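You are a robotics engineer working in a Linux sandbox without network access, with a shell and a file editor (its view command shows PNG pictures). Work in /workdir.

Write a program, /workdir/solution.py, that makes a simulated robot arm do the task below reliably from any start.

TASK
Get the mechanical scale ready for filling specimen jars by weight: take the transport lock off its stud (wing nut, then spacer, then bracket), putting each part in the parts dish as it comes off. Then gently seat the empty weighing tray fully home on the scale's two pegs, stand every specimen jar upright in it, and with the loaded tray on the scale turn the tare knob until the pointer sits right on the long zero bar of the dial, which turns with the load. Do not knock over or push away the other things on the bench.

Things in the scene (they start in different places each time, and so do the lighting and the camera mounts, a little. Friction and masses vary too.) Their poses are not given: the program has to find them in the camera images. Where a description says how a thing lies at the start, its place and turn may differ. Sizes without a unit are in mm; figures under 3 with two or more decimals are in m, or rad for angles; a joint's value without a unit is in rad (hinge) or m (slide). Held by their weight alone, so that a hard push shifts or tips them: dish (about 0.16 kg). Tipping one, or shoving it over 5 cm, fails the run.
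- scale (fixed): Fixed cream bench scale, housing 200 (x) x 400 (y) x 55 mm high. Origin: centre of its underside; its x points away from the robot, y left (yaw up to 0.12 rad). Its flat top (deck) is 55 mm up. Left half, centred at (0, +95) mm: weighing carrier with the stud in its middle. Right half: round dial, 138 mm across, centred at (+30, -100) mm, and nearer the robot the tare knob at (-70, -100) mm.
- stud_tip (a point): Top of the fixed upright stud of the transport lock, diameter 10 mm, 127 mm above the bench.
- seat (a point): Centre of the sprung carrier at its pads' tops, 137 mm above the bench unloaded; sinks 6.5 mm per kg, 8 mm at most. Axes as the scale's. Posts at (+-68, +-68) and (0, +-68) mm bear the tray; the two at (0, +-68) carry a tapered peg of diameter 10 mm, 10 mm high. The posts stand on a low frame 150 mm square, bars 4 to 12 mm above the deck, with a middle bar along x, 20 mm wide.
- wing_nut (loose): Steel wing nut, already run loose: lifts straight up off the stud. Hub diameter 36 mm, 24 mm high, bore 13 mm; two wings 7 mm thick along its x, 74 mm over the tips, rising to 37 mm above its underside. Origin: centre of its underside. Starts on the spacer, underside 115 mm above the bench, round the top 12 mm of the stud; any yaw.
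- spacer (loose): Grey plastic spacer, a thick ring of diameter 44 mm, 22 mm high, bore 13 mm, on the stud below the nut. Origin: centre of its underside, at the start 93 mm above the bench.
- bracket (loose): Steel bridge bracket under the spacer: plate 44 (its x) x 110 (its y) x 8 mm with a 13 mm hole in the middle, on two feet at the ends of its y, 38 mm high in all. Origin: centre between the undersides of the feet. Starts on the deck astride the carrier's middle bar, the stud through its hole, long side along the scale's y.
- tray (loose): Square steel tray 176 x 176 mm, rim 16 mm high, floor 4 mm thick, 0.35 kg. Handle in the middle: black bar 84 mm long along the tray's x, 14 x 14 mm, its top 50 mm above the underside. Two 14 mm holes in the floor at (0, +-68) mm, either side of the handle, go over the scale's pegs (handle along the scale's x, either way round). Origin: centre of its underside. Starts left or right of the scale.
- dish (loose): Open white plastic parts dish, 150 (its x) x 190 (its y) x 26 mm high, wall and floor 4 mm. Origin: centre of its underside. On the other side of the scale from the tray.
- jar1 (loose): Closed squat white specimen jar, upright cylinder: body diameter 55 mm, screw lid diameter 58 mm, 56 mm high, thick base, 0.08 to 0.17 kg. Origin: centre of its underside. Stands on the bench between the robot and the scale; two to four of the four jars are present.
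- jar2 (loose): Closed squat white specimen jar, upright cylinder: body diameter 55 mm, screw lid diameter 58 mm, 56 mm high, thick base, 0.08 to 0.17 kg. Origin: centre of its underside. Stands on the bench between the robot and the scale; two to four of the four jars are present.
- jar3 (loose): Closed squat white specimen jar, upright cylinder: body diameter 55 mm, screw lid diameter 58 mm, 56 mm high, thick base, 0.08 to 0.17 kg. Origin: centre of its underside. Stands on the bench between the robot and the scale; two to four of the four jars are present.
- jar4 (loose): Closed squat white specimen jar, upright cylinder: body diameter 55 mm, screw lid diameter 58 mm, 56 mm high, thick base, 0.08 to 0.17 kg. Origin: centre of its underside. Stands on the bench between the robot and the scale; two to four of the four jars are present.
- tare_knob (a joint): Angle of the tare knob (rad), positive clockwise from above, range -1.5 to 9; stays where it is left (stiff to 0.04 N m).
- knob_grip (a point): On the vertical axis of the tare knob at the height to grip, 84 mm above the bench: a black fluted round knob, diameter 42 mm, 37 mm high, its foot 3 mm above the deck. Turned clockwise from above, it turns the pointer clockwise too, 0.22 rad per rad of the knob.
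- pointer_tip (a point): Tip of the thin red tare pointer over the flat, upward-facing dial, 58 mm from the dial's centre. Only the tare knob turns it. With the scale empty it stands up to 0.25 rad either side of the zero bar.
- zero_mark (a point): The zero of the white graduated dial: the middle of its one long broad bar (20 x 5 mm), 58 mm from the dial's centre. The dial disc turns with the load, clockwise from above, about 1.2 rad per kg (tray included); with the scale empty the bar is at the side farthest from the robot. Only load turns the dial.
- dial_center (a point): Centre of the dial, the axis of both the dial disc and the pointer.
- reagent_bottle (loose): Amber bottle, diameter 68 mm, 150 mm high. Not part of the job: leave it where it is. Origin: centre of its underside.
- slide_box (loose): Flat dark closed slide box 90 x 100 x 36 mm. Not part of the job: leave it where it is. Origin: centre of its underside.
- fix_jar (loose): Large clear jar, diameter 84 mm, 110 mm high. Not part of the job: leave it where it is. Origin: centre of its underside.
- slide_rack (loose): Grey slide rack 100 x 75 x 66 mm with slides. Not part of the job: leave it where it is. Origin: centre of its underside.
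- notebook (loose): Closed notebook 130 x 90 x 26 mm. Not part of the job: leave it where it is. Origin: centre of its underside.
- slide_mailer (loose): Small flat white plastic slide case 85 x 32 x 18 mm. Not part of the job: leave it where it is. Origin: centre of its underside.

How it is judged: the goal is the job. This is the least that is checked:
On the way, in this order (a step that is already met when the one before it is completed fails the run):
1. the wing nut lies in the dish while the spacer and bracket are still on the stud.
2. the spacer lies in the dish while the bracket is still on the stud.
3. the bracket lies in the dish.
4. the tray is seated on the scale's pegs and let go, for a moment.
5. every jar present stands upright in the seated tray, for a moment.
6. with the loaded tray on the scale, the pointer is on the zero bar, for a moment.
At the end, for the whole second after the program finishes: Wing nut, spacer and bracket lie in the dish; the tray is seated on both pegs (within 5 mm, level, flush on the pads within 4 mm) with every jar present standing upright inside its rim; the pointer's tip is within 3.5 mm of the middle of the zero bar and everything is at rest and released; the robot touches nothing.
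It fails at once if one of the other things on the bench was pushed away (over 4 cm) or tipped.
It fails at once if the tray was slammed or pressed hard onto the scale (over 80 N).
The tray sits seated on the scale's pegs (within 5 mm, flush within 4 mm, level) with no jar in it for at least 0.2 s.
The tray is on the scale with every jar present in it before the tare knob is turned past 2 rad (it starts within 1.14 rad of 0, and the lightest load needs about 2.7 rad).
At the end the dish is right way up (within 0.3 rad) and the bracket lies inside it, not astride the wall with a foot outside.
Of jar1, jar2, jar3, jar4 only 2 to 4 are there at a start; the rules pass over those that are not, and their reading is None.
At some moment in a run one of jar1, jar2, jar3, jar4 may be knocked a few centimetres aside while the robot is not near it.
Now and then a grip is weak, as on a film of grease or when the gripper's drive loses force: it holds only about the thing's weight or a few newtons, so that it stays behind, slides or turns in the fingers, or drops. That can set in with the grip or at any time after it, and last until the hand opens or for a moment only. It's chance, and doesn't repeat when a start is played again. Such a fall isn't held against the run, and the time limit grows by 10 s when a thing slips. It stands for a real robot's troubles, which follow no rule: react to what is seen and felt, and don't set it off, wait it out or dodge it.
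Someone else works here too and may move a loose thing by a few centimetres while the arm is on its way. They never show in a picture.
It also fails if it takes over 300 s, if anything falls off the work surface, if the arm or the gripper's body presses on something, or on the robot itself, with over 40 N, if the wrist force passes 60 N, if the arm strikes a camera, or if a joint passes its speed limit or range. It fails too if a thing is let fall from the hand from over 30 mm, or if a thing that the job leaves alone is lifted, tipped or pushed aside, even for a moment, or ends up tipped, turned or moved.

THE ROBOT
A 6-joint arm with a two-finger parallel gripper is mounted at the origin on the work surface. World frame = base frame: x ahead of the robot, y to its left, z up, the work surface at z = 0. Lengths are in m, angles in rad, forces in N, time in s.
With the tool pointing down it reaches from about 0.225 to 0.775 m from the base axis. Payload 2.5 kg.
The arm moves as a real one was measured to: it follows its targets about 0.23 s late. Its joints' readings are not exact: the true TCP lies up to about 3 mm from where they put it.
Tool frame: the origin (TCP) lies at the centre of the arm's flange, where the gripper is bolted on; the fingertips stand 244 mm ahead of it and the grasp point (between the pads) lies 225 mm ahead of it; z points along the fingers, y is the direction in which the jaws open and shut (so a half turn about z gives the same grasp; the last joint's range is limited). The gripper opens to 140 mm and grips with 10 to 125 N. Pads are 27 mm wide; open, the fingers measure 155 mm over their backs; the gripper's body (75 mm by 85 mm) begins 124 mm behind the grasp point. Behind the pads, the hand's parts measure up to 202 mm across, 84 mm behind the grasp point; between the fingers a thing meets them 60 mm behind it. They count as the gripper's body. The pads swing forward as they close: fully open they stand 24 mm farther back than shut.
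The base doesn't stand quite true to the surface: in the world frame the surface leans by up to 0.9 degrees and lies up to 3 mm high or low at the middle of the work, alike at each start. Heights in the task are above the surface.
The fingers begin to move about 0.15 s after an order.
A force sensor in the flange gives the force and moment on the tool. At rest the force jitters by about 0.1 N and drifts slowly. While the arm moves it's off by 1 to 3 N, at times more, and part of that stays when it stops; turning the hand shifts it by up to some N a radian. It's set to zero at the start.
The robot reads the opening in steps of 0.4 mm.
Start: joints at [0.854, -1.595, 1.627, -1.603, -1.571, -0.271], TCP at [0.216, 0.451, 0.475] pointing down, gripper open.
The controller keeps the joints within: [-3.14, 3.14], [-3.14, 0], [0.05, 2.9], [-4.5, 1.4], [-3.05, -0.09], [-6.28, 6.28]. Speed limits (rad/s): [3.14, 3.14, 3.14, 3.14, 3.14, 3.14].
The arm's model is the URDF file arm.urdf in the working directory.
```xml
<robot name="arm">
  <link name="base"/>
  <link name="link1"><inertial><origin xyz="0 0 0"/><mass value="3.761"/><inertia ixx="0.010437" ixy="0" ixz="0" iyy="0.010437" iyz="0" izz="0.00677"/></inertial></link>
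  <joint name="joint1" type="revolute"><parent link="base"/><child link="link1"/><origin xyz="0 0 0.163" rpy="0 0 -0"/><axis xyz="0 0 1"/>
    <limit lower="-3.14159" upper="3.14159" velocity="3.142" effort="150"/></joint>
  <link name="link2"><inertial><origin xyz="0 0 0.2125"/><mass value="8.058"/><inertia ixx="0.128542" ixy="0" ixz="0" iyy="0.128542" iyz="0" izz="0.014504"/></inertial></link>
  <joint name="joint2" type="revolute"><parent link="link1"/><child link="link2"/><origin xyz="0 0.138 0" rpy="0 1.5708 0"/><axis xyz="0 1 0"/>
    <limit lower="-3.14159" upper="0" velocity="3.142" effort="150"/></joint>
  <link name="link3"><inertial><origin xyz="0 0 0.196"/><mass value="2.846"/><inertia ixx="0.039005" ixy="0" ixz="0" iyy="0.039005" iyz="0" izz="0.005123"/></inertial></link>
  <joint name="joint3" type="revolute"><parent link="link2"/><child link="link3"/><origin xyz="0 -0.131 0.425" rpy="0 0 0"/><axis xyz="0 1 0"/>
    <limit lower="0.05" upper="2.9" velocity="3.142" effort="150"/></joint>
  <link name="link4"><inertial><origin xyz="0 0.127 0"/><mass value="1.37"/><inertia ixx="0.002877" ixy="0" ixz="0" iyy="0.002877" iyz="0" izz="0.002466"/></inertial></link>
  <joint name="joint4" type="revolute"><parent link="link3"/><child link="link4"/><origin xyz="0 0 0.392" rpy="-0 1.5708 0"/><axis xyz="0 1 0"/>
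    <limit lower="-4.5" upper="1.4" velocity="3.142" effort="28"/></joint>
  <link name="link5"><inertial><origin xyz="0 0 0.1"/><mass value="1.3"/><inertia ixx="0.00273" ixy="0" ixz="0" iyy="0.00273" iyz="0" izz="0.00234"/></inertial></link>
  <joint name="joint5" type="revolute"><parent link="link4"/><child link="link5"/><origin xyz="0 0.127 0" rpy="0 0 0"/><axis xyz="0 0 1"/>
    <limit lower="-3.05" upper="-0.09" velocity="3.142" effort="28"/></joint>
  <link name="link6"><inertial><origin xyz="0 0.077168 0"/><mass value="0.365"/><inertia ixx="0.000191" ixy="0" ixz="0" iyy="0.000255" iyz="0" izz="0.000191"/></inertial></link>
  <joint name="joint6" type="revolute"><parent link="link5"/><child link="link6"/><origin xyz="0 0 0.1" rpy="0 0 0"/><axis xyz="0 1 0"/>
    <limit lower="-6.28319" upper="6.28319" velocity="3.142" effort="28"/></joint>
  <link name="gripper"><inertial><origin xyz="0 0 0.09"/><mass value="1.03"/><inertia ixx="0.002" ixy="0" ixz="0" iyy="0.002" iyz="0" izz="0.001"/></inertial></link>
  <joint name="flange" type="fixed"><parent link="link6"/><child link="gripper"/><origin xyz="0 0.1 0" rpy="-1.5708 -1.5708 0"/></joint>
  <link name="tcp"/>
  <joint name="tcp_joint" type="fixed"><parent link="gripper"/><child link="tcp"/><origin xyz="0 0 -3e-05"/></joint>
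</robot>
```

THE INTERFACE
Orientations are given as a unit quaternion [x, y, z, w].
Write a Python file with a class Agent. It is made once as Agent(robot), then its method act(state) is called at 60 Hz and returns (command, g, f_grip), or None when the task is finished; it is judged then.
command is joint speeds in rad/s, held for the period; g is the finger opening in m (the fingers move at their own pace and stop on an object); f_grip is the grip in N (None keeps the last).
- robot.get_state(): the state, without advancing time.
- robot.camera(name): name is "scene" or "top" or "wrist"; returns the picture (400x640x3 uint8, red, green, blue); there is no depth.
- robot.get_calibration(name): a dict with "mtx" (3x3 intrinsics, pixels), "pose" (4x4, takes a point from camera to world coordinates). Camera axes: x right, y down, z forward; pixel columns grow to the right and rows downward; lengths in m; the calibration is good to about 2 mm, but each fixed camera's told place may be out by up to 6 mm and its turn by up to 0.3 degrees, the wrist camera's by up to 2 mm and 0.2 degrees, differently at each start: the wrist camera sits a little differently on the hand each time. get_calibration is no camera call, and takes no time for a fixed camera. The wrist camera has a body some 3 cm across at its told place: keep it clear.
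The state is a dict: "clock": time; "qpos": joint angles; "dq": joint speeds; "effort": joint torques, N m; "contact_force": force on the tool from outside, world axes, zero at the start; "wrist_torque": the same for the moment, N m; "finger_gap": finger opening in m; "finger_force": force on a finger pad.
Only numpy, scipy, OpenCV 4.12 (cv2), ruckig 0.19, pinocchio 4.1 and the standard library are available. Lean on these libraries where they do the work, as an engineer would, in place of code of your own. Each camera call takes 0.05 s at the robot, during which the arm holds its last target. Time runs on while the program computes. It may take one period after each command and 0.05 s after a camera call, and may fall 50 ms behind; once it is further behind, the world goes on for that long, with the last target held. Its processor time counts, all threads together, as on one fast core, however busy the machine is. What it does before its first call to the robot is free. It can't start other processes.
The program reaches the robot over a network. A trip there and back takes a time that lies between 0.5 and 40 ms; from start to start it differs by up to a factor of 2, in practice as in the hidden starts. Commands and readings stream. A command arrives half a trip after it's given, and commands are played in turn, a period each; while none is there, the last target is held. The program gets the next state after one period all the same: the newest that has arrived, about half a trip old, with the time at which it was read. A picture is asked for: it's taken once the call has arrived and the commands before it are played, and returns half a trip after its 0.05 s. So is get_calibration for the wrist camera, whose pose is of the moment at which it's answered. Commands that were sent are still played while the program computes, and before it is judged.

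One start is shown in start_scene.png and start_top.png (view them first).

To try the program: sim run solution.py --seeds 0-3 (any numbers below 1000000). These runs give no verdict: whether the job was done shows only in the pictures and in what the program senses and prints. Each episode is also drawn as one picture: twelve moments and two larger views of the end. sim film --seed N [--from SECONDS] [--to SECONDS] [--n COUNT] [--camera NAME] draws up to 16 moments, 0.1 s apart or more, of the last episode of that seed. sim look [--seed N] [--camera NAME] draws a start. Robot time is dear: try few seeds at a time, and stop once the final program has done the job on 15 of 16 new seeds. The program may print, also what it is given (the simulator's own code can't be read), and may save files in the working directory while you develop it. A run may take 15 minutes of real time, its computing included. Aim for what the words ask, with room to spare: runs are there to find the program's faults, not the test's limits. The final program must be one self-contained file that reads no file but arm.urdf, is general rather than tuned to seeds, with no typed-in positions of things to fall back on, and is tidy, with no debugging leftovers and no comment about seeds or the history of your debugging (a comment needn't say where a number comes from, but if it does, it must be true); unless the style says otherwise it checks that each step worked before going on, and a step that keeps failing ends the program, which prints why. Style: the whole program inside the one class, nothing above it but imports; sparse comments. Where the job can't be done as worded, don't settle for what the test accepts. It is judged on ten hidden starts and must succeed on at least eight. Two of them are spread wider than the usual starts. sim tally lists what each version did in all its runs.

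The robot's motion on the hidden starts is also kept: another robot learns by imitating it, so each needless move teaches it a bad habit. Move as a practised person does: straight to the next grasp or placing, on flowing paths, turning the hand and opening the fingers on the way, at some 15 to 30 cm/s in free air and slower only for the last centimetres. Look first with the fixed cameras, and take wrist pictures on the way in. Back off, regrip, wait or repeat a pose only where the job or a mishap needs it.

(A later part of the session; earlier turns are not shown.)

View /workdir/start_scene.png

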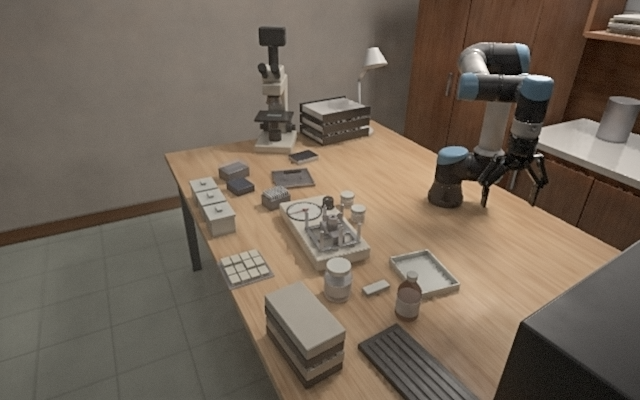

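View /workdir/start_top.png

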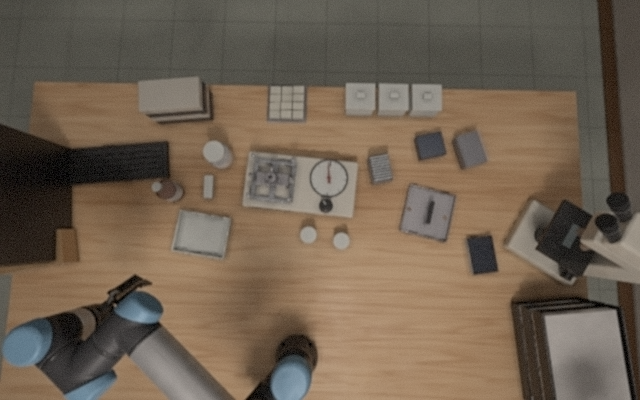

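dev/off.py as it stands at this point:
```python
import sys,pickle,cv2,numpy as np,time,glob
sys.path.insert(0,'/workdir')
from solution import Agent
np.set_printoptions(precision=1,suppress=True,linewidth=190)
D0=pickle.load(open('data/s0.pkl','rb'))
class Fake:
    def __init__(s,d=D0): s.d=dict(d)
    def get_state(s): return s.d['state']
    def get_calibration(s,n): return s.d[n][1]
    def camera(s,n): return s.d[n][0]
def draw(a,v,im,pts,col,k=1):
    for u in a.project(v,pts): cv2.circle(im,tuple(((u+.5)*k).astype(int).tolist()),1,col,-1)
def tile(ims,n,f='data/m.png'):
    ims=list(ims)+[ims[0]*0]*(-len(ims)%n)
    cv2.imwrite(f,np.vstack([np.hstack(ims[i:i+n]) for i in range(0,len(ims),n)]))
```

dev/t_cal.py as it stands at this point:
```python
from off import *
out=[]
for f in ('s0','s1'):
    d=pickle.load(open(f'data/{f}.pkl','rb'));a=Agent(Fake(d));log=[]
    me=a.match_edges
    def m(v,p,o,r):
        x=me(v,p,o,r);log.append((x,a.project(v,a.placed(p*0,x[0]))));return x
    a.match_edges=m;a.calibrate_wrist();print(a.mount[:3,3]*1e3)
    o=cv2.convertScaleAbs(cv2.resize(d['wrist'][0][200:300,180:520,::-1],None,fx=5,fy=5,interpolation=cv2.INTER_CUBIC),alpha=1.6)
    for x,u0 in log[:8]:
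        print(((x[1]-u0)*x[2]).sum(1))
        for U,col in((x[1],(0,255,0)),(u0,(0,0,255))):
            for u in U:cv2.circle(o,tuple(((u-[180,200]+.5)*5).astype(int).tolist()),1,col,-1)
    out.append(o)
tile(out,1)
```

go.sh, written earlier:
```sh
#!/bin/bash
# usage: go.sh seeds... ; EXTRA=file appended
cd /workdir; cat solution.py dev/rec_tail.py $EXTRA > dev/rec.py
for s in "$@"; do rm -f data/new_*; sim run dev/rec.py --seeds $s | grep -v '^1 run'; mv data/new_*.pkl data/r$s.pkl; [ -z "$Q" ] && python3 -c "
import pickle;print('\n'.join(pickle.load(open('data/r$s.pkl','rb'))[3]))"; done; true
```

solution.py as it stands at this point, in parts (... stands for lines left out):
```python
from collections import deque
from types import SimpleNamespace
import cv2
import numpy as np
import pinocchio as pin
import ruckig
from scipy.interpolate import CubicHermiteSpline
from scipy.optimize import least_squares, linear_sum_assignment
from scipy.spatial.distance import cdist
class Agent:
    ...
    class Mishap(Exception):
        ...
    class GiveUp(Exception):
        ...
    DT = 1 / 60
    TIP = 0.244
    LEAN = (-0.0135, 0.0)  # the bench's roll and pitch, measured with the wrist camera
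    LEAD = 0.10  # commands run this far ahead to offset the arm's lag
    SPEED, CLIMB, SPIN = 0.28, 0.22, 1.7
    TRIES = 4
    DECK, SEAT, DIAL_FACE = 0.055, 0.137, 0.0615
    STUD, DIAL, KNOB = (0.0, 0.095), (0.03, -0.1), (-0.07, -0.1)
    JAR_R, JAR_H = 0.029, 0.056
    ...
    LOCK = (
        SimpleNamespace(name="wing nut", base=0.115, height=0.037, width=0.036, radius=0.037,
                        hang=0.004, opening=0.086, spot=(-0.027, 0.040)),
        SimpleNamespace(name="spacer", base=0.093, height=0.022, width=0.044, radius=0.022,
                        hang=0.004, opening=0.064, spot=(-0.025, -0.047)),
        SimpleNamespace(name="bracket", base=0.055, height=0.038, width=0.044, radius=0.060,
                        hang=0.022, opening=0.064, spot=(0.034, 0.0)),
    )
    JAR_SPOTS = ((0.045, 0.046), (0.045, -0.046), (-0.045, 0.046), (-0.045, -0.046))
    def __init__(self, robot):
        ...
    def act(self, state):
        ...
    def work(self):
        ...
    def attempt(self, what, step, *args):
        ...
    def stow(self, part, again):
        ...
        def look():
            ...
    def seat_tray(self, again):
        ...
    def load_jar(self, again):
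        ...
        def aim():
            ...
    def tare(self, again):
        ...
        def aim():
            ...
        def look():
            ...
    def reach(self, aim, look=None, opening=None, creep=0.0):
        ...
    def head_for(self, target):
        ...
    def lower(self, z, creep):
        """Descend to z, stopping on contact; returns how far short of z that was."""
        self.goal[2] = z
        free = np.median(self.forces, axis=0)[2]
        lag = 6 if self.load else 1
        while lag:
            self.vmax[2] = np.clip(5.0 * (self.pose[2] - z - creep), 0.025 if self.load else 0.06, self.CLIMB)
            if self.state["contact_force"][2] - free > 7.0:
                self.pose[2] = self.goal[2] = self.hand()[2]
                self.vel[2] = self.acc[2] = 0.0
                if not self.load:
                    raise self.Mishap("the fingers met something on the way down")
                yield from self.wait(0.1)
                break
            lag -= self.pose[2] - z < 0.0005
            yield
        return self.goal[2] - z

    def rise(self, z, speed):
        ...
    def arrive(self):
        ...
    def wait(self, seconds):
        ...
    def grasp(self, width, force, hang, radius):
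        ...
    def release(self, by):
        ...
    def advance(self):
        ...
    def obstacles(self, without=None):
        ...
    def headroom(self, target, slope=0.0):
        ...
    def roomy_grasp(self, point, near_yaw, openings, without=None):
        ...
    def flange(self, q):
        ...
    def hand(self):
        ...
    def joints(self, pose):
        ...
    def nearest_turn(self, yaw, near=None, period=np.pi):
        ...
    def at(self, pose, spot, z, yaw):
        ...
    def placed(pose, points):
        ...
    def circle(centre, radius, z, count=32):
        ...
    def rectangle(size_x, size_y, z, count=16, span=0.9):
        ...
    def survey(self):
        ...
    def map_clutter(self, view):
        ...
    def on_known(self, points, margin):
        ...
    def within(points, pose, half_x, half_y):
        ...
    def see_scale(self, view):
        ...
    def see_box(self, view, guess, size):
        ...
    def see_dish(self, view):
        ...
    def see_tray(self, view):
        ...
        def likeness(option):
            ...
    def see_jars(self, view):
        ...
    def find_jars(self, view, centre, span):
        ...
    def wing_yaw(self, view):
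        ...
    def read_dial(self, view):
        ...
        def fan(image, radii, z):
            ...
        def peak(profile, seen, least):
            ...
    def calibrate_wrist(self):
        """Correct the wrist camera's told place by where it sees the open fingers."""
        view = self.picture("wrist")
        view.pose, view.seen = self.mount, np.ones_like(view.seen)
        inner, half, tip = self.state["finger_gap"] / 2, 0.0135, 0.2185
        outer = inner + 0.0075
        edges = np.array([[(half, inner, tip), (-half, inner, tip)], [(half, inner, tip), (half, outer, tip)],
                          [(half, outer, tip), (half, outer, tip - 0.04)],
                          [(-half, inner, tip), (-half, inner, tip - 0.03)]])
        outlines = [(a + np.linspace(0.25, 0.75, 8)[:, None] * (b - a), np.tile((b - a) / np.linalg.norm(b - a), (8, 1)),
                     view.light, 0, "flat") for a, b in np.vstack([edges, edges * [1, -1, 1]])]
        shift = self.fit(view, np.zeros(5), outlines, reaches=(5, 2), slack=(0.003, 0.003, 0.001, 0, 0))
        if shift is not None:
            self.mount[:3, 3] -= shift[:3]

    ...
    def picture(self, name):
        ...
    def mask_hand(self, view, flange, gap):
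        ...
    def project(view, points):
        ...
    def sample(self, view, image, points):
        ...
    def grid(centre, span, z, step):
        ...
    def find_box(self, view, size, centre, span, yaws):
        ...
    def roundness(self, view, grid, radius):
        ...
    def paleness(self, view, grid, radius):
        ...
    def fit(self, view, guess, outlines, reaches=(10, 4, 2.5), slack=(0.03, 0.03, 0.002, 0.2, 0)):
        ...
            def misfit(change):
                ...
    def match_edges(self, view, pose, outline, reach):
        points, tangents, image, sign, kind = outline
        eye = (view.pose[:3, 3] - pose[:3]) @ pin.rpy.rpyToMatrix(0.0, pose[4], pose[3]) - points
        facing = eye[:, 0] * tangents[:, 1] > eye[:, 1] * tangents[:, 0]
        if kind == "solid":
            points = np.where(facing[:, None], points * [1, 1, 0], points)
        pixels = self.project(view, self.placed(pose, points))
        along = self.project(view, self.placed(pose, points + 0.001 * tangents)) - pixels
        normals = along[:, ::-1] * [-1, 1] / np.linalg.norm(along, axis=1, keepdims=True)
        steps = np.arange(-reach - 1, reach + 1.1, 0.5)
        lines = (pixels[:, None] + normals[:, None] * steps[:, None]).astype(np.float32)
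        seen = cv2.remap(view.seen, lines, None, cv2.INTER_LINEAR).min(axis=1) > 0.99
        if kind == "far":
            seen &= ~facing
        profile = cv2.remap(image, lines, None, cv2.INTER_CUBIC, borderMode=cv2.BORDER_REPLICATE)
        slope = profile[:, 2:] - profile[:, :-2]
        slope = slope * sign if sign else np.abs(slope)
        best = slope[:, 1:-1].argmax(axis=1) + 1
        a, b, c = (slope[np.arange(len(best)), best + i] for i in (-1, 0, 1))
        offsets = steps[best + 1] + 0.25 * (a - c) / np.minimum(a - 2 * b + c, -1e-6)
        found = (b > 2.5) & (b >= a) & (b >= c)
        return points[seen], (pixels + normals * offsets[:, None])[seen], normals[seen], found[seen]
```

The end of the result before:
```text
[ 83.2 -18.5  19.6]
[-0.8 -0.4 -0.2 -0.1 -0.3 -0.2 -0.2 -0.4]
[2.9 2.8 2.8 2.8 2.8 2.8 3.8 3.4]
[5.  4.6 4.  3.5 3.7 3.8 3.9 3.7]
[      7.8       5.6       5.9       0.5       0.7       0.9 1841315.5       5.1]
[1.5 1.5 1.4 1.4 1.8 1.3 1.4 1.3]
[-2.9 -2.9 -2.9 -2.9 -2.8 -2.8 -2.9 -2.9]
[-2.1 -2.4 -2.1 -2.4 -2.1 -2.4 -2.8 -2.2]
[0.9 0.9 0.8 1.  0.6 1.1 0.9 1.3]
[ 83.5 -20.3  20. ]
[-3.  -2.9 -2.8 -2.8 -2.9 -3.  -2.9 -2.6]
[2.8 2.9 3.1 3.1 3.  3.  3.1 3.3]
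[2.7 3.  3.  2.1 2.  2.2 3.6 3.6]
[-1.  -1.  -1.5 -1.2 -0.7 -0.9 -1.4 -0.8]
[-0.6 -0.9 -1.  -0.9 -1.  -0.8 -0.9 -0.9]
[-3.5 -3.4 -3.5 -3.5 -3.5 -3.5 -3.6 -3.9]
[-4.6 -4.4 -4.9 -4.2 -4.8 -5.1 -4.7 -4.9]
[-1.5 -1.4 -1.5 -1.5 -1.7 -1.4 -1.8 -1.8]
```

```bash
cd /workdir; cat > dev/tr.py <<'E'
from off import *
L,P,C,T=pickle.load(open(f'data/r{sys.argv[1]}.pkl','rb'));a=Agent(Fake())
for st,p,q,g in L[::int(sys.argv[4]) if len(sys.argv)>4 else 1]:
    if float(sys.argv[2])<st['clock']<float(sys.argv[3]):
        a.state=st;print(f"{st['clock']:.2f}",p*1e3,a.hand()*1e3,st['contact_force'],st['wrist_torque']*100,f"{g*1e3:.0f} {st['finger_gap']*1e3:.1f} {st['finger_force']:.1f}")
E
python3 dev/tr.py 1 7.3 7.95
python3 - <<'E'
s=open('solution.py').read()
a=s.index("        inner, half, tip =");b=s.index("        if shift is not None")
s=s[:a]+'''        inner, half, tip = self.state["finger_gap"] / 2, 0.0128, 0.2185
        edges = np.array([[(0.008, inner, tip), (-0.008, inner, tip)],
                          [(half, inner + 0.001, tip), (half, inner + 0.005, tip)]])
        outlines = [(np.linspace(a, b, 8), np.tile((b - a) / np.linalg.norm(b - a), (8, 1)), view.light, 0, "flat")
                    for a, b in np.vstack([edges, edges * [1, -1, 1]])]
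        shift = self.fit(view, np.zeros(5), outlines, reaches=(5, 2), slack=(0.003, 0.003, 0.001, 0, 0))
'''+s[b:]
s=s.replace("0.25 * (a - c) / np.minimum(a - 2 * b + c, -1e-6)","0.25 * (a - c) / np.minimum(a - 2 * b + c, -1e-3)")
open('solution.py','w').write(s)
E
python3 dev/t_cal.py | grep -A0 '^\[ 8'
```

```text
7.31 [  443.   -347.7    42.6 -1571.3     0. ] [ 444.9 -347.3   70.1] [-8.2  5.8  0.2] [  2.3   5.8 -15.5] 0 41.1 19.8
7.33 [  443.   -347.7    39.  -1571.3     0. ] [ 444.7 -347.5   66.8] [-8.   5.6 -0.2] [  3.7   5.7 -15.4] 0 41.1 19.8
7.34 [  443.   -347.7    35.4 -1571.3     0. ] [ 444.5 -347.6   63.5] [-8.3  6.2 -0.3] [  3.9   6.5 -14.8] 0 41.1 19.8
7.36 [  443.   -347.7    31.8 -1571.3     0. ] [ 444.3 -347.8   60.2] [-9.2  6.2  0.3] [  3.5   6.2 -15.2] 0 41.1 19.8
7.38 [  443.   -347.7    28.4 -1571.3     0. ] [ 444.1 -347.8   56.9] [-8.2  6.1 -0.2] [  2.6   6.7 -14.4] 0 41.1 19.8
7.39 [  443.   -347.7    25.2 -1571.3     0. ] [ 444.  -348.    53.4] [-8.1  5.7 -0.9] [  3.2   6.8 -14.7] 0 41.1 19.8
7.41 [  443.   -347.7    22.1 -1571.3     0. ] [ 443.9 -348.1   50. ] [-8.1  5.6 -0.1] [  3.2   5.9 -16.2] 0 41.1 19.8
7.42 [  443.   -347.7    19.4 -1571.3     0. ] [ 443.8 -348.1   46.6] [-7.6  6.3 -0.7] [  4.    5.7 -15. ] 0 41.1 19.8
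7.44 [  443.   -347.7    16.9 -1571.3     0. ] [ 443.8 -348.2   43.2] [-7.7  7.2 -0.1] [  4.4   5.3 -15.6] 0 41.1 19.8
7.46 [  443.   -347.7    14.6 -1571.3     0. ] [ 443.7 -348.2   39.8] [-6.8  6.2  0.2] [  4.3   4.8 -15. ] 0 41.1 19.8
7.47 [  443.   -347.7    12.7 -1571.3     0. ] [ 443.6 -348.2   36.5] [-7.1  6.4  0.3] [  3.8   4.3 -14.8] 0 41.1 19.8
7.49 [  443.   -347.7    11.  -1571.3     0. ] [ 443.6 -348.2   33.3] [-7.1  6.2 -0.4] [  3.2   5.  -15.8] 0 41.1 19.8
7.51 [  443.   -347.7     9.6 -1571.3     0. ] [ 443.5 -348.1   30.2] [-7.5  5.4 -0.8] [  4.1   4.1 -15. ] 0 41.1 19.8
7.53 [  443.   -347.7     8.5 -1571.3     0. ] [ 443.5 -348.1   27.3] [-8.2  5.9 -2.1] [  3.7   5.  -15.4] 0 41.1 19.8
7.54 [  443.   -347.7     7.6 -1571.3     0. ] [ 443.4 -348.    24.5] [-8.1  6.6 -1.6] [  5.    4.7 -15.2] 0 41.1 19.8
7.56 [  443.   -347.7     7.1 -1571.3     0. ] [ 443.3 -348.    22. ] [-7.6  6.  -2. ] [  4.1   4.3 -15. ] 0 41.1 19.8
7.58 [  443.   -347.7    19.6 -1571.3     0. ] [ 443.2 -347.9   19.6] [-11.5  10.4  23.1] [119.6 100.5 -11.2] 0 41.1 22.1
7.59 [  443.   -347.7    19.6 -1571.3     0. ] [ 443.3 -348.1   17.9] [-16.   14.8  39.7] [264.2 298.6 -17.4] 0 41.1 26.8
7.61 [  443.   -347.7    19.6 -1571.3     0. ] [ 443.5 -348.4   16.7] [-16.7  15.8  48.7] [289.7 319.7 -18.7] 0 41.1 31.2
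7.62 [  443.   -347.7    19.6 -1571.3     0. ] [ 443.7 -348.9   15.8] [-15.6  14.9  49.3] [253.7 306.2 -17.9] 0 41.1 33.9
7.64 [  443.   -347.7    19.6 -1571.3     0. ] [ 443.9 -349.2   15.4] [-18.6  15.8  55.9] [306.3 388.4 -19.5] 0 41.1 36.6
7.66 [  443.   -347.7    19.6 -1571.3     0. ] [ 444.  -349.4   15.2] [-17.7  16.3  55.9] [318.3 357.6 -19.7] 0 41.1 37.3
7.67 [  443.   -347.7    19.6 -1571.3     0. ] [ 444.1 -349.5   15.3] [-15.6  14.8  47.6] [264.  308.9 -18.3] 49 41.1 36.8
7.69 [  443.   -347.7    19.6 -1571.3     0. ] [ 444.1 -349.5   15.4] [-14.   12.2  37.1] [176.  244.4 -17.3] 49 41.1 36.0
7.71 [  443.   -347.7    19.6 -1571.3     0. ] [ 444.  -349.4   15.6] [-11.    8.9  26.6] [ 61.4 146.  -15.3] 49 41.1 35.2
7.72 [  443.   -347.7    19.6 -1571.3     0. ] [ 444.  -349.3   15.8] [-8.1  5.2 16.5] [-50.3  48.4 -14.2] 49 41.1 34.4
7.74 [  443.   -347.7    19.6 -1571.3     0. ] [ 443.9 -349.3   16. ] [-6.1  3.6  9.7] [-80.9 -23.5 -14.2] 49 41.1 33.8
7.76 [  443.   -347.7    19.6 -1571.3     0. ] [ 443.8 -349.1   16. ] [-6.2  4.6  5.6] [-40.4 -18.4 -13.9] 49 41.1 33.5
7.78 [  443.   -347.7    19.6 -1571.3     0. ] [ 443.6 -348.7   16.1] [-6.8  6.   2.3] [-11.4  -9.3 -14.8] 49 41.1 33.2
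7.79 [  443.   -347.7    19.6 -1571.3     0. ] [ 443.5 -348.4   16.2] [-7.4  6.2 -0.2] [  5.6   2.8 -15.2] 49 41.1 33.0
7.81 [  443.   -347.7    19.6 -1571.3     0. ] [ 443.3 -348.2   16.3] [-7.3  7.  -0.9] [ 10.5   7.  -14.4] 49 41.1 33.0
7.83 [  443.   -347.7    19.6 -1571.3     0. ] [ 443.2 -348.    16.5] [-7.7  7.3 -0.6] [  9.3   7.2 -15. ] 49 41.1 33.0
7.84 [  443.   -347.7    19.6 -1571.3     0. ] [ 443.1 -347.9   16.7] [-7.7  7.3 -0.8] [  9.9   6.9 -15.8] 49 43.5 5.1
7.86 [  443.   -347.7    19.6 -1571.3     0. ] [ 443.1 -347.8   17. ] [-7.3  6.5 -0.2] [  6.7   4.4 -14.5] 49 47.1 0.0
7.88 [  443.   -347.7    19.7 -1571.3     0. ] [ 443.1 -347.8   17.2] [-7.   6.6 -0.2] [  7.    4.7 -14.5] 49 48.3 0.0
7.89 [  443.   -347.7    19.8 -1571.3     0. ] [ 443.1 -347.8   17.5] [-7.1  6.3 -0.2] [  5.8   3.8 -14.4] 49 49.1 0.0
7.91 [  443.   -347.7    20.1 -1571.3     0. ] [ 443.  -347.8   17.8] [-7.2  6.3  0. ] [  5.6   4.5 -13.8] 49 49.1 0.0
7.92 [  443.   -347.7    20.5 -1571.3     0. ] [ 443.  -347.8   18. ] [-7.5  6.1  0.1] [  5.6   3.8 -15.2] 49 49.1 0.0
7.94 [  443.   -347.7    21.1 -1571.3     0. ] [ 443.  -347.8   18.2] [-6.9  6.1  0.3] [  4.7   4.2 -14.3] 49 49.1 0.0
[ 82.2 -18.8  20.5]
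--
[ 82.8 -20.3  20. ]
```

```bash
cd /workdir; python3 - <<'E'
s=open('solution.py').read()
s=s.replace("        lag = 6 if self.load else 1\n","        lag, gain, slowest = (6, 3.2, 0.025) if self.load else (2, 4.0, 0.06)\n")
s=s.replace("np.clip(5.0 * (self.pose[2] - z - creep), 0.025 if self.load else 0.06, self.CLIMB)","np.clip(gain * (self.pose[2] - z - creep), slowest, self.CLIMB)")
s=s.replace("0.0128, 0.2185","0.0128, 0.218")
open('solution.py','w').write(s)
E
dev/go.sh 1
```

```text
seed 1: ran (59.39 s, 0.34 s of it while the program computed)
  peaks (forces smoothed over 0.04 s; joint_speed as a share of its limit): {'wrist_N': 18.41, 'joint_speed': 0.58}; upsets: ['jar2 knocked at 44.2 s']
  printed:
    Mishap while taring: the wrist camera does not find it
    Mishap while taring: the wrist camera does not find it
    Mishap while taring: the wrist camera does not find it
    Mishap while taring: the wrist camera does not find it
    Stopped: taring failed 4 times
seed 1 drawn, picture: /workdir/pics/film_5_1.png
0.00 see_scale True [620.5  35.7  -0.2 110.7   0. ] yaw 1.12 8ms
0.00 see_tray True [372.3 320.4  -0.1 295.3   0. ] 20ms
0.00 see_dish True [ 464.3 -380.2    0.1   -5.5    0. ] 16ms
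0.00 calibrate_wrist [ 82.1 -18.8  20.3] 24ms
1.95 see_scale True [626.9  28.8  -1.  115.7   0. ] yaw 1.12 8ms
1.95 wing_yaw 3.001966313430247 15ms
3.02 see_scale True [627.2  28.1  -4.4 115.4   0. ] yaw -0.08 8ms
3.02 wing_yaw 2.722713633111154 16ms
4.27   lower 0.0 at [616.3 122.5 117.1] yaw -0.42 gap 86.2 ff 0.0 dF [-0.8  0.2  0.3] max [2.  1.8 1.5]
4.70   grasp None at [616.4 122.4 114.9] yaw -0.42 gap 34.3 ff 20.2 dF [0.3 0.3 2.4] max [1.6 2.3 6.7]
4.93   rise None at [616.1 122.5 118.1] yaw -0.42 gap 34.3 ff 20.0 dF [-0.1  0.  -1.8] max [0.5 0.5 2.1]
6.72 see_dish True [ 471.  -389.9   -0.4    0.8    0. ] 20ms
7.18 see_dish True [ 469.8 -390.1   -1.3    0.9    0. ] 14ms
8.47   lower 0.0 at [ 442.7 -350.     8.3] yaw -1.57 gap 34.3 ff 20.0 dF [ 1.1  0.4 -1.5] max [1.8 2.6 2.6]
8.65   release None at [ 442.7 -350.1    7.3] yaw -1.57 gap 39.9 ff 0.0 dF [-0.4  0.2  0.7] max [0.4 0.3 0.8]
10.65 see_scale True [627.7  30.8  -4.5 115.    0. ] yaw -1.48 8ms
11.09 see_scale True [627.8  28.4  -4.9 115.1   0. ] yaw -1.46 4ms
12.01   lower 0.0 at [617.  122.8  95.7] yaw -1.46 gap 63.8 ff 0.0 dF [ 0.8 -0.8 -0.3] max [1.3 1.8 2.1]
12.32   grasp None at [617.1 122.8  92.5] yaw -1.46 gap 41.9 ff 20.3 dF [-0.3  0.4  2.8] max [ 1.8  1.  16.3]
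12.78   rise None at [617.  122.8 114.3] yaw -1.46 gap 41.9 ff 20.1 dF [-1.1 -0.3  0.2] max [1.1 0.9 3.4]
14.81 see_dish True [ 470.3 -390.3   -1.4    1.6    0. ] 19ms
15.28 see_dish True [ 469.1 -390.5   -1.4    4.1    0. ] 15ms
16.57   lower 0.0 at [ 444.2 -437.5    8.1] yaw -1.57 gap 41.9 ff 20.1 dF [-0.1  0.5 -0.6] max [1.2 2.  2.3]
16.76   release None at [ 444.2 -437.5    7.1] yaw -1.57 gap 47.5 ff 0.0 dF [-0.2  0.2  0.8] max [0.5 0.2 0.8]
19.06 see_scale True [627.   28.4  -4.8 115.    0. ] yaw -1.48 8ms
19.48 see_scale True [628.3  30.2  -5.  115.7   0. ] yaw -1.46 4ms
20.55   lower 0.0 at [617.3 124.5  76.3] yaw -1.46 gap 63.8 ff 0.0 dF [0.3 0.6 0.7] max [1.8 1.4 2.1]
20.87   grasp None at [617.5 124.6  72.4] yaw -1.46 gap 43.1 ff 21.1 dF [-0.7 -0.6  4. ] max [1.5 0.9 9. ]
21.40   rise None at [617.4 124.6 102.2] yaw -1.46 gap 43.1 ff 20.7 dF [-0.2 -0.2 -2.5] max [0.8 1.3 3.9]
23.45 see_dish True [ 470.9 -390.4   -1.6    2.5    0. ] 19ms
24.02 see_dish True [ 469.9 -390.9   -1.9    1.6    0. ] 16ms
25.27   lower 0.0 at [ 503.7 -390.7   25.6] yaw -1.57 gap 43.1 ff 20.7 dF [-0.1  0.6 -0.7] max [1.8 1.7 2.3]
25.45   release None at [ 503.8 -390.8   24.7] yaw -1.57 gap 48.7 ff 0.0 dF [-0.1  0.1  1.4] max [0.6 0.2 1.4]
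28.20 see_tray True [376.2 314.9  -0.8 310.7   0. ] 16ms
28.57 see_tray True [378.1 311.8  -1.2 312.1   0. ] 16ms
29.18   lower 0.0 at [378.2 311.9  28.1] yaw -2.83 gap 49.9 ff 0.0 dF [ 0.3  1.  -0.8] max [1.6 2.  2.4]
29.57   grasp None at [378.4 312.   21.3] yaw -2.83 gap 12.0 ff 51.3 dF [-1.3  0.   7.7] max [ 5.4  2.4 16.1]
32.97   lower 0.004469675805160972 at [617.3 124.2 153.8] yaw -3.03 gap 12.0 ff 51.1 dF [-2.3 -2.4  8.3] max [2.6 2.9 8.8]
33.15   release None at [617.3 124.3 154.9] yaw -3.03 gap 18.0 ff 0.0 dF [ 0.8 -1.3 -1.1] max [0.8 1.3 3.4]
33.97 see_jars [np.int64(1)] [471.2 -77.2  -0. ] [450.3 167.6  -0.2] [433.1  12.8  -0. ] 13ms
34.37 see_jars [np.int64(1)] [471.2 -77.2  -0. ] [449.3 167.7  -0.2] [433.1  12.8  -0. ] 7ms
35.66   lower 0.0 at [449.4 167.7  32.2] yaw -3.03 gap 82.2 ff 0.0 dF [0.7 0.3 0.1] max [1.3 1.4 2.4]
35.99   grasp None at [449.6 167.7  28.3] yaw -3.03 gap 56.7 ff 19.9 dF [-1.6  0.1  6.2] max [ 4.1  3.7 11.4]
39.09   lower 0.003329656186359692 at [656.9 175.5 162.9] yaw -2.24 gap 56.7 ff 20.8 dF [-3.1 -0.2  7.6] max [3.9 2.  8.3]
39.27   release None at [656.8 175.5 164. ] yaw -2.24 gap 62.6 ff 0.0 dF [ 1.   0.3 -2.9] max [1.  0.5 2.9]
40.41 see_jars [np.int64(0), np.int64(1)] [479.8 -85.   -0.2] [441.2   3.3  -0.2] 10ms
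41.27 see_jars [np.int64(0), np.int64(1)] [477.1 -85.8  -0.1] [438.9   3.3  -0.3] 12ms
42.09   lower 0.0 at [438.9   3.2  32.5] yaw -2.24 gap 82.2 ff 0.0 dF [-0.7 -0.8 -0.1] max [1.  1.4 3.4]
42.42   grasp None at [439.1   3.2  28.2] yaw -2.24 gap 57.1 ff 19.7 dF [-1.6  0.7  6.9] max [ 1.7  0.8 11.8]
45.54   lower 0.003273264804852627 at [667.6  84.  162.4] yaw -1.72 gap 56.7 ff 20.9 dF [-3.  -0.1 12. ] max [ 3.   1.7 13.4]
45.73   release None at [667.5  84.1 163.2] yaw -1.72 gap 62.6 ff 0.0 dF [ 1.  -0.9 -3.7] max [2.4 0.9 6.8]
46.83 see_jars [np.int64(0)] [441.3 -29.5  -0.1] 12ms
47.69 see_jars [np.int64(0)] [439.9 -29.3  -0.2] 8ms
48.51   lower 0.0 at [439.9 -29.3  32.6] yaw -1.72 gap 82.2 ff 0.0 dF [-1.5  0.  -0.8] max [2.2 2.2 2.2]
48.84   grasp None at [440.1 -29.4  28.2] yaw -1.72 gap 56.7 ff 19.8 dF [-1.7  0.6  6.9] max [ 1.7  1.  10. ]
51.89   lower 0.002661424956845626 at [567.8 165.1 161.9] yaw -1.72 gap 56.7 ff 21.5 dF [-3.8  0.2 20.3] max [ 4.5  1.7 21.9]
52.08   release None at [567.6 165.  162. ] yaw -1.72 gap 62.6 ff 0.0 dF [ 0.6  0.3 -3.8] max [ 2.9  0.3 14.9]
54.77 see_scale True [626.2  26.7  -4.8 118.1   0. ] yaw 1.87 7ms
54.77 read_dial True 0.094 -0.870 4ms
55.62 see_scale False [626.2  26.7  -4.8 118.1   0. ] yaw 3.12 7ms
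55.62 read_dial False 0.094 -0.870 0ms
55.83 see_scale False [626.2  26.7  -4.8 118.1   0. ] yaw 3.20 8ms
55.83 read_dial False 0.094 -0.870 0ms
56.05 see_scale False [626.2  26.7  -4.8 118.1   0. ] yaw 3.20 3ms
56.05 read_dial False 0.094 -0.870 4ms
56.05 see_scale False [626.2  26.7  -4.8 118.1   0. ] yaw 3.20 8ms
56.05 read_dial False 0.000 -0.870 0ms
56.17 see_scale False [626.2  26.7  -4.8 118.1   0. ] yaw 3.20 8ms
56.17 read_dial False 0.000 -0.870 0ms
56.39 see_scale False [626.2  26.7  -4.8 118.1   0. ] yaw 3.18 8ms
56.39 read_dial False 0.000 -0.870 0ms
56.61 see_scale False [626.2  26.7  -4.8 118.1   0. ] yaw 3.17 8ms
56.61 read_dial False 0.000 -0.870 0ms
56.61 see_scale False [626.2  26.7  -4.8 118.1   0. ] yaw 3.17 4ms
56.61 read_dial False 0.000 -0.870 0ms
56.73 see_scale False [626.2  26.7  -4.8 118.1   0. ] yaw 3.17 8ms
56.73 read_dial False 0.000 -0.870 0ms
56.94 see_scale False [626.2  26.7  -4.8 118.1   0. ] yaw 3.17 8ms
56.94 read_dial False 0.000 -0.870 0ms
57.17 see_scale False [626.2  26.7  -4.8 118.1   0. ] yaw 3.17 8ms
57.17 read_dial False 0.000 -0.870 0ms
57.17 see_scale False [626.2  26.7  -4.8 118.1   0. ] yaw 3.17 4ms
57.17 read_dial False 0.000 -0.870 0ms
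57.28 see_scale False [626.2  26.7  -4.8 118.1   0. ] yaw 3.17 8ms
57.28 read_dial False 0.000 -0.870 0ms
57.50 see_scale False [626.2  26.7  -4.8 118.1   0. ] yaw 3.17 8ms
57.50 read_dial False 0.000 -0.870 4ms
57.72 see_scale False [626.2  26.7  -4.8 118.1   0. ] yaw 3.17 6ms
57.72 read_dial False 0.000 -0.870 0ms
```

View /workdir/pics/film_5_1.png

```bash
cd /workdir; cat >> dev/off.py <<'E'
def load(s):
    return pickle.load(open(f'data/r{s}.pkl','rb'))
def replay(p,C):
    import copy
    f=Fake();a=Agent(f);a.calibration=C;f.d['state']=a.state=p['st'];f.d[p['name']]=(p['im'],None)
    for k,v in copy.deepcopy(p['attrs']).items():setattr(a,k,v)
    a.on_stud=list(a.LOCK[3-p['n']:]);a.clutter=np.zeros((0,3));v=a.picture(p['name']);v.pose=p['pose'];return a,v
E
cat > dev/show.py <<'E'
from off import *
L,P,C,T=load(sys.argv[1]);out=[]
for t in sys.argv[2:]:
    i=int(np.argmin([abs(p['st']['clock']-float(t)) for p in P]));a,v=replay(P[i],C);o=P[i]['im'][...,::-1].copy()
    cv2.drawContours(o,cv2.findContours((v.seen<.5).astype('u1'),1,1)[0],-1,(255,0,0))
    for k in('scale','tray','dish','jars'):setattr(a,k,P[min(i+1,len(P)-1)]['attrs'][k])
    for u in a.project(v,a.obstacles()).round().astype(int):
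        if 0<=u[0]<640 and 0<=u[1]<400:o[u[1],u[0]]=(0,255,0)
    cv2.putText(o,t,(5,390),0,.6,(255,255,255));out.append(o)
tile(out,min(3,len(out)))
E
python3 dev/show.py 1 1.95 3.02 7.18 11.09 19.48 24.02 28.57 47.69 54.77 55.62 41.27 46.83
```

View /workdir/data/m.png

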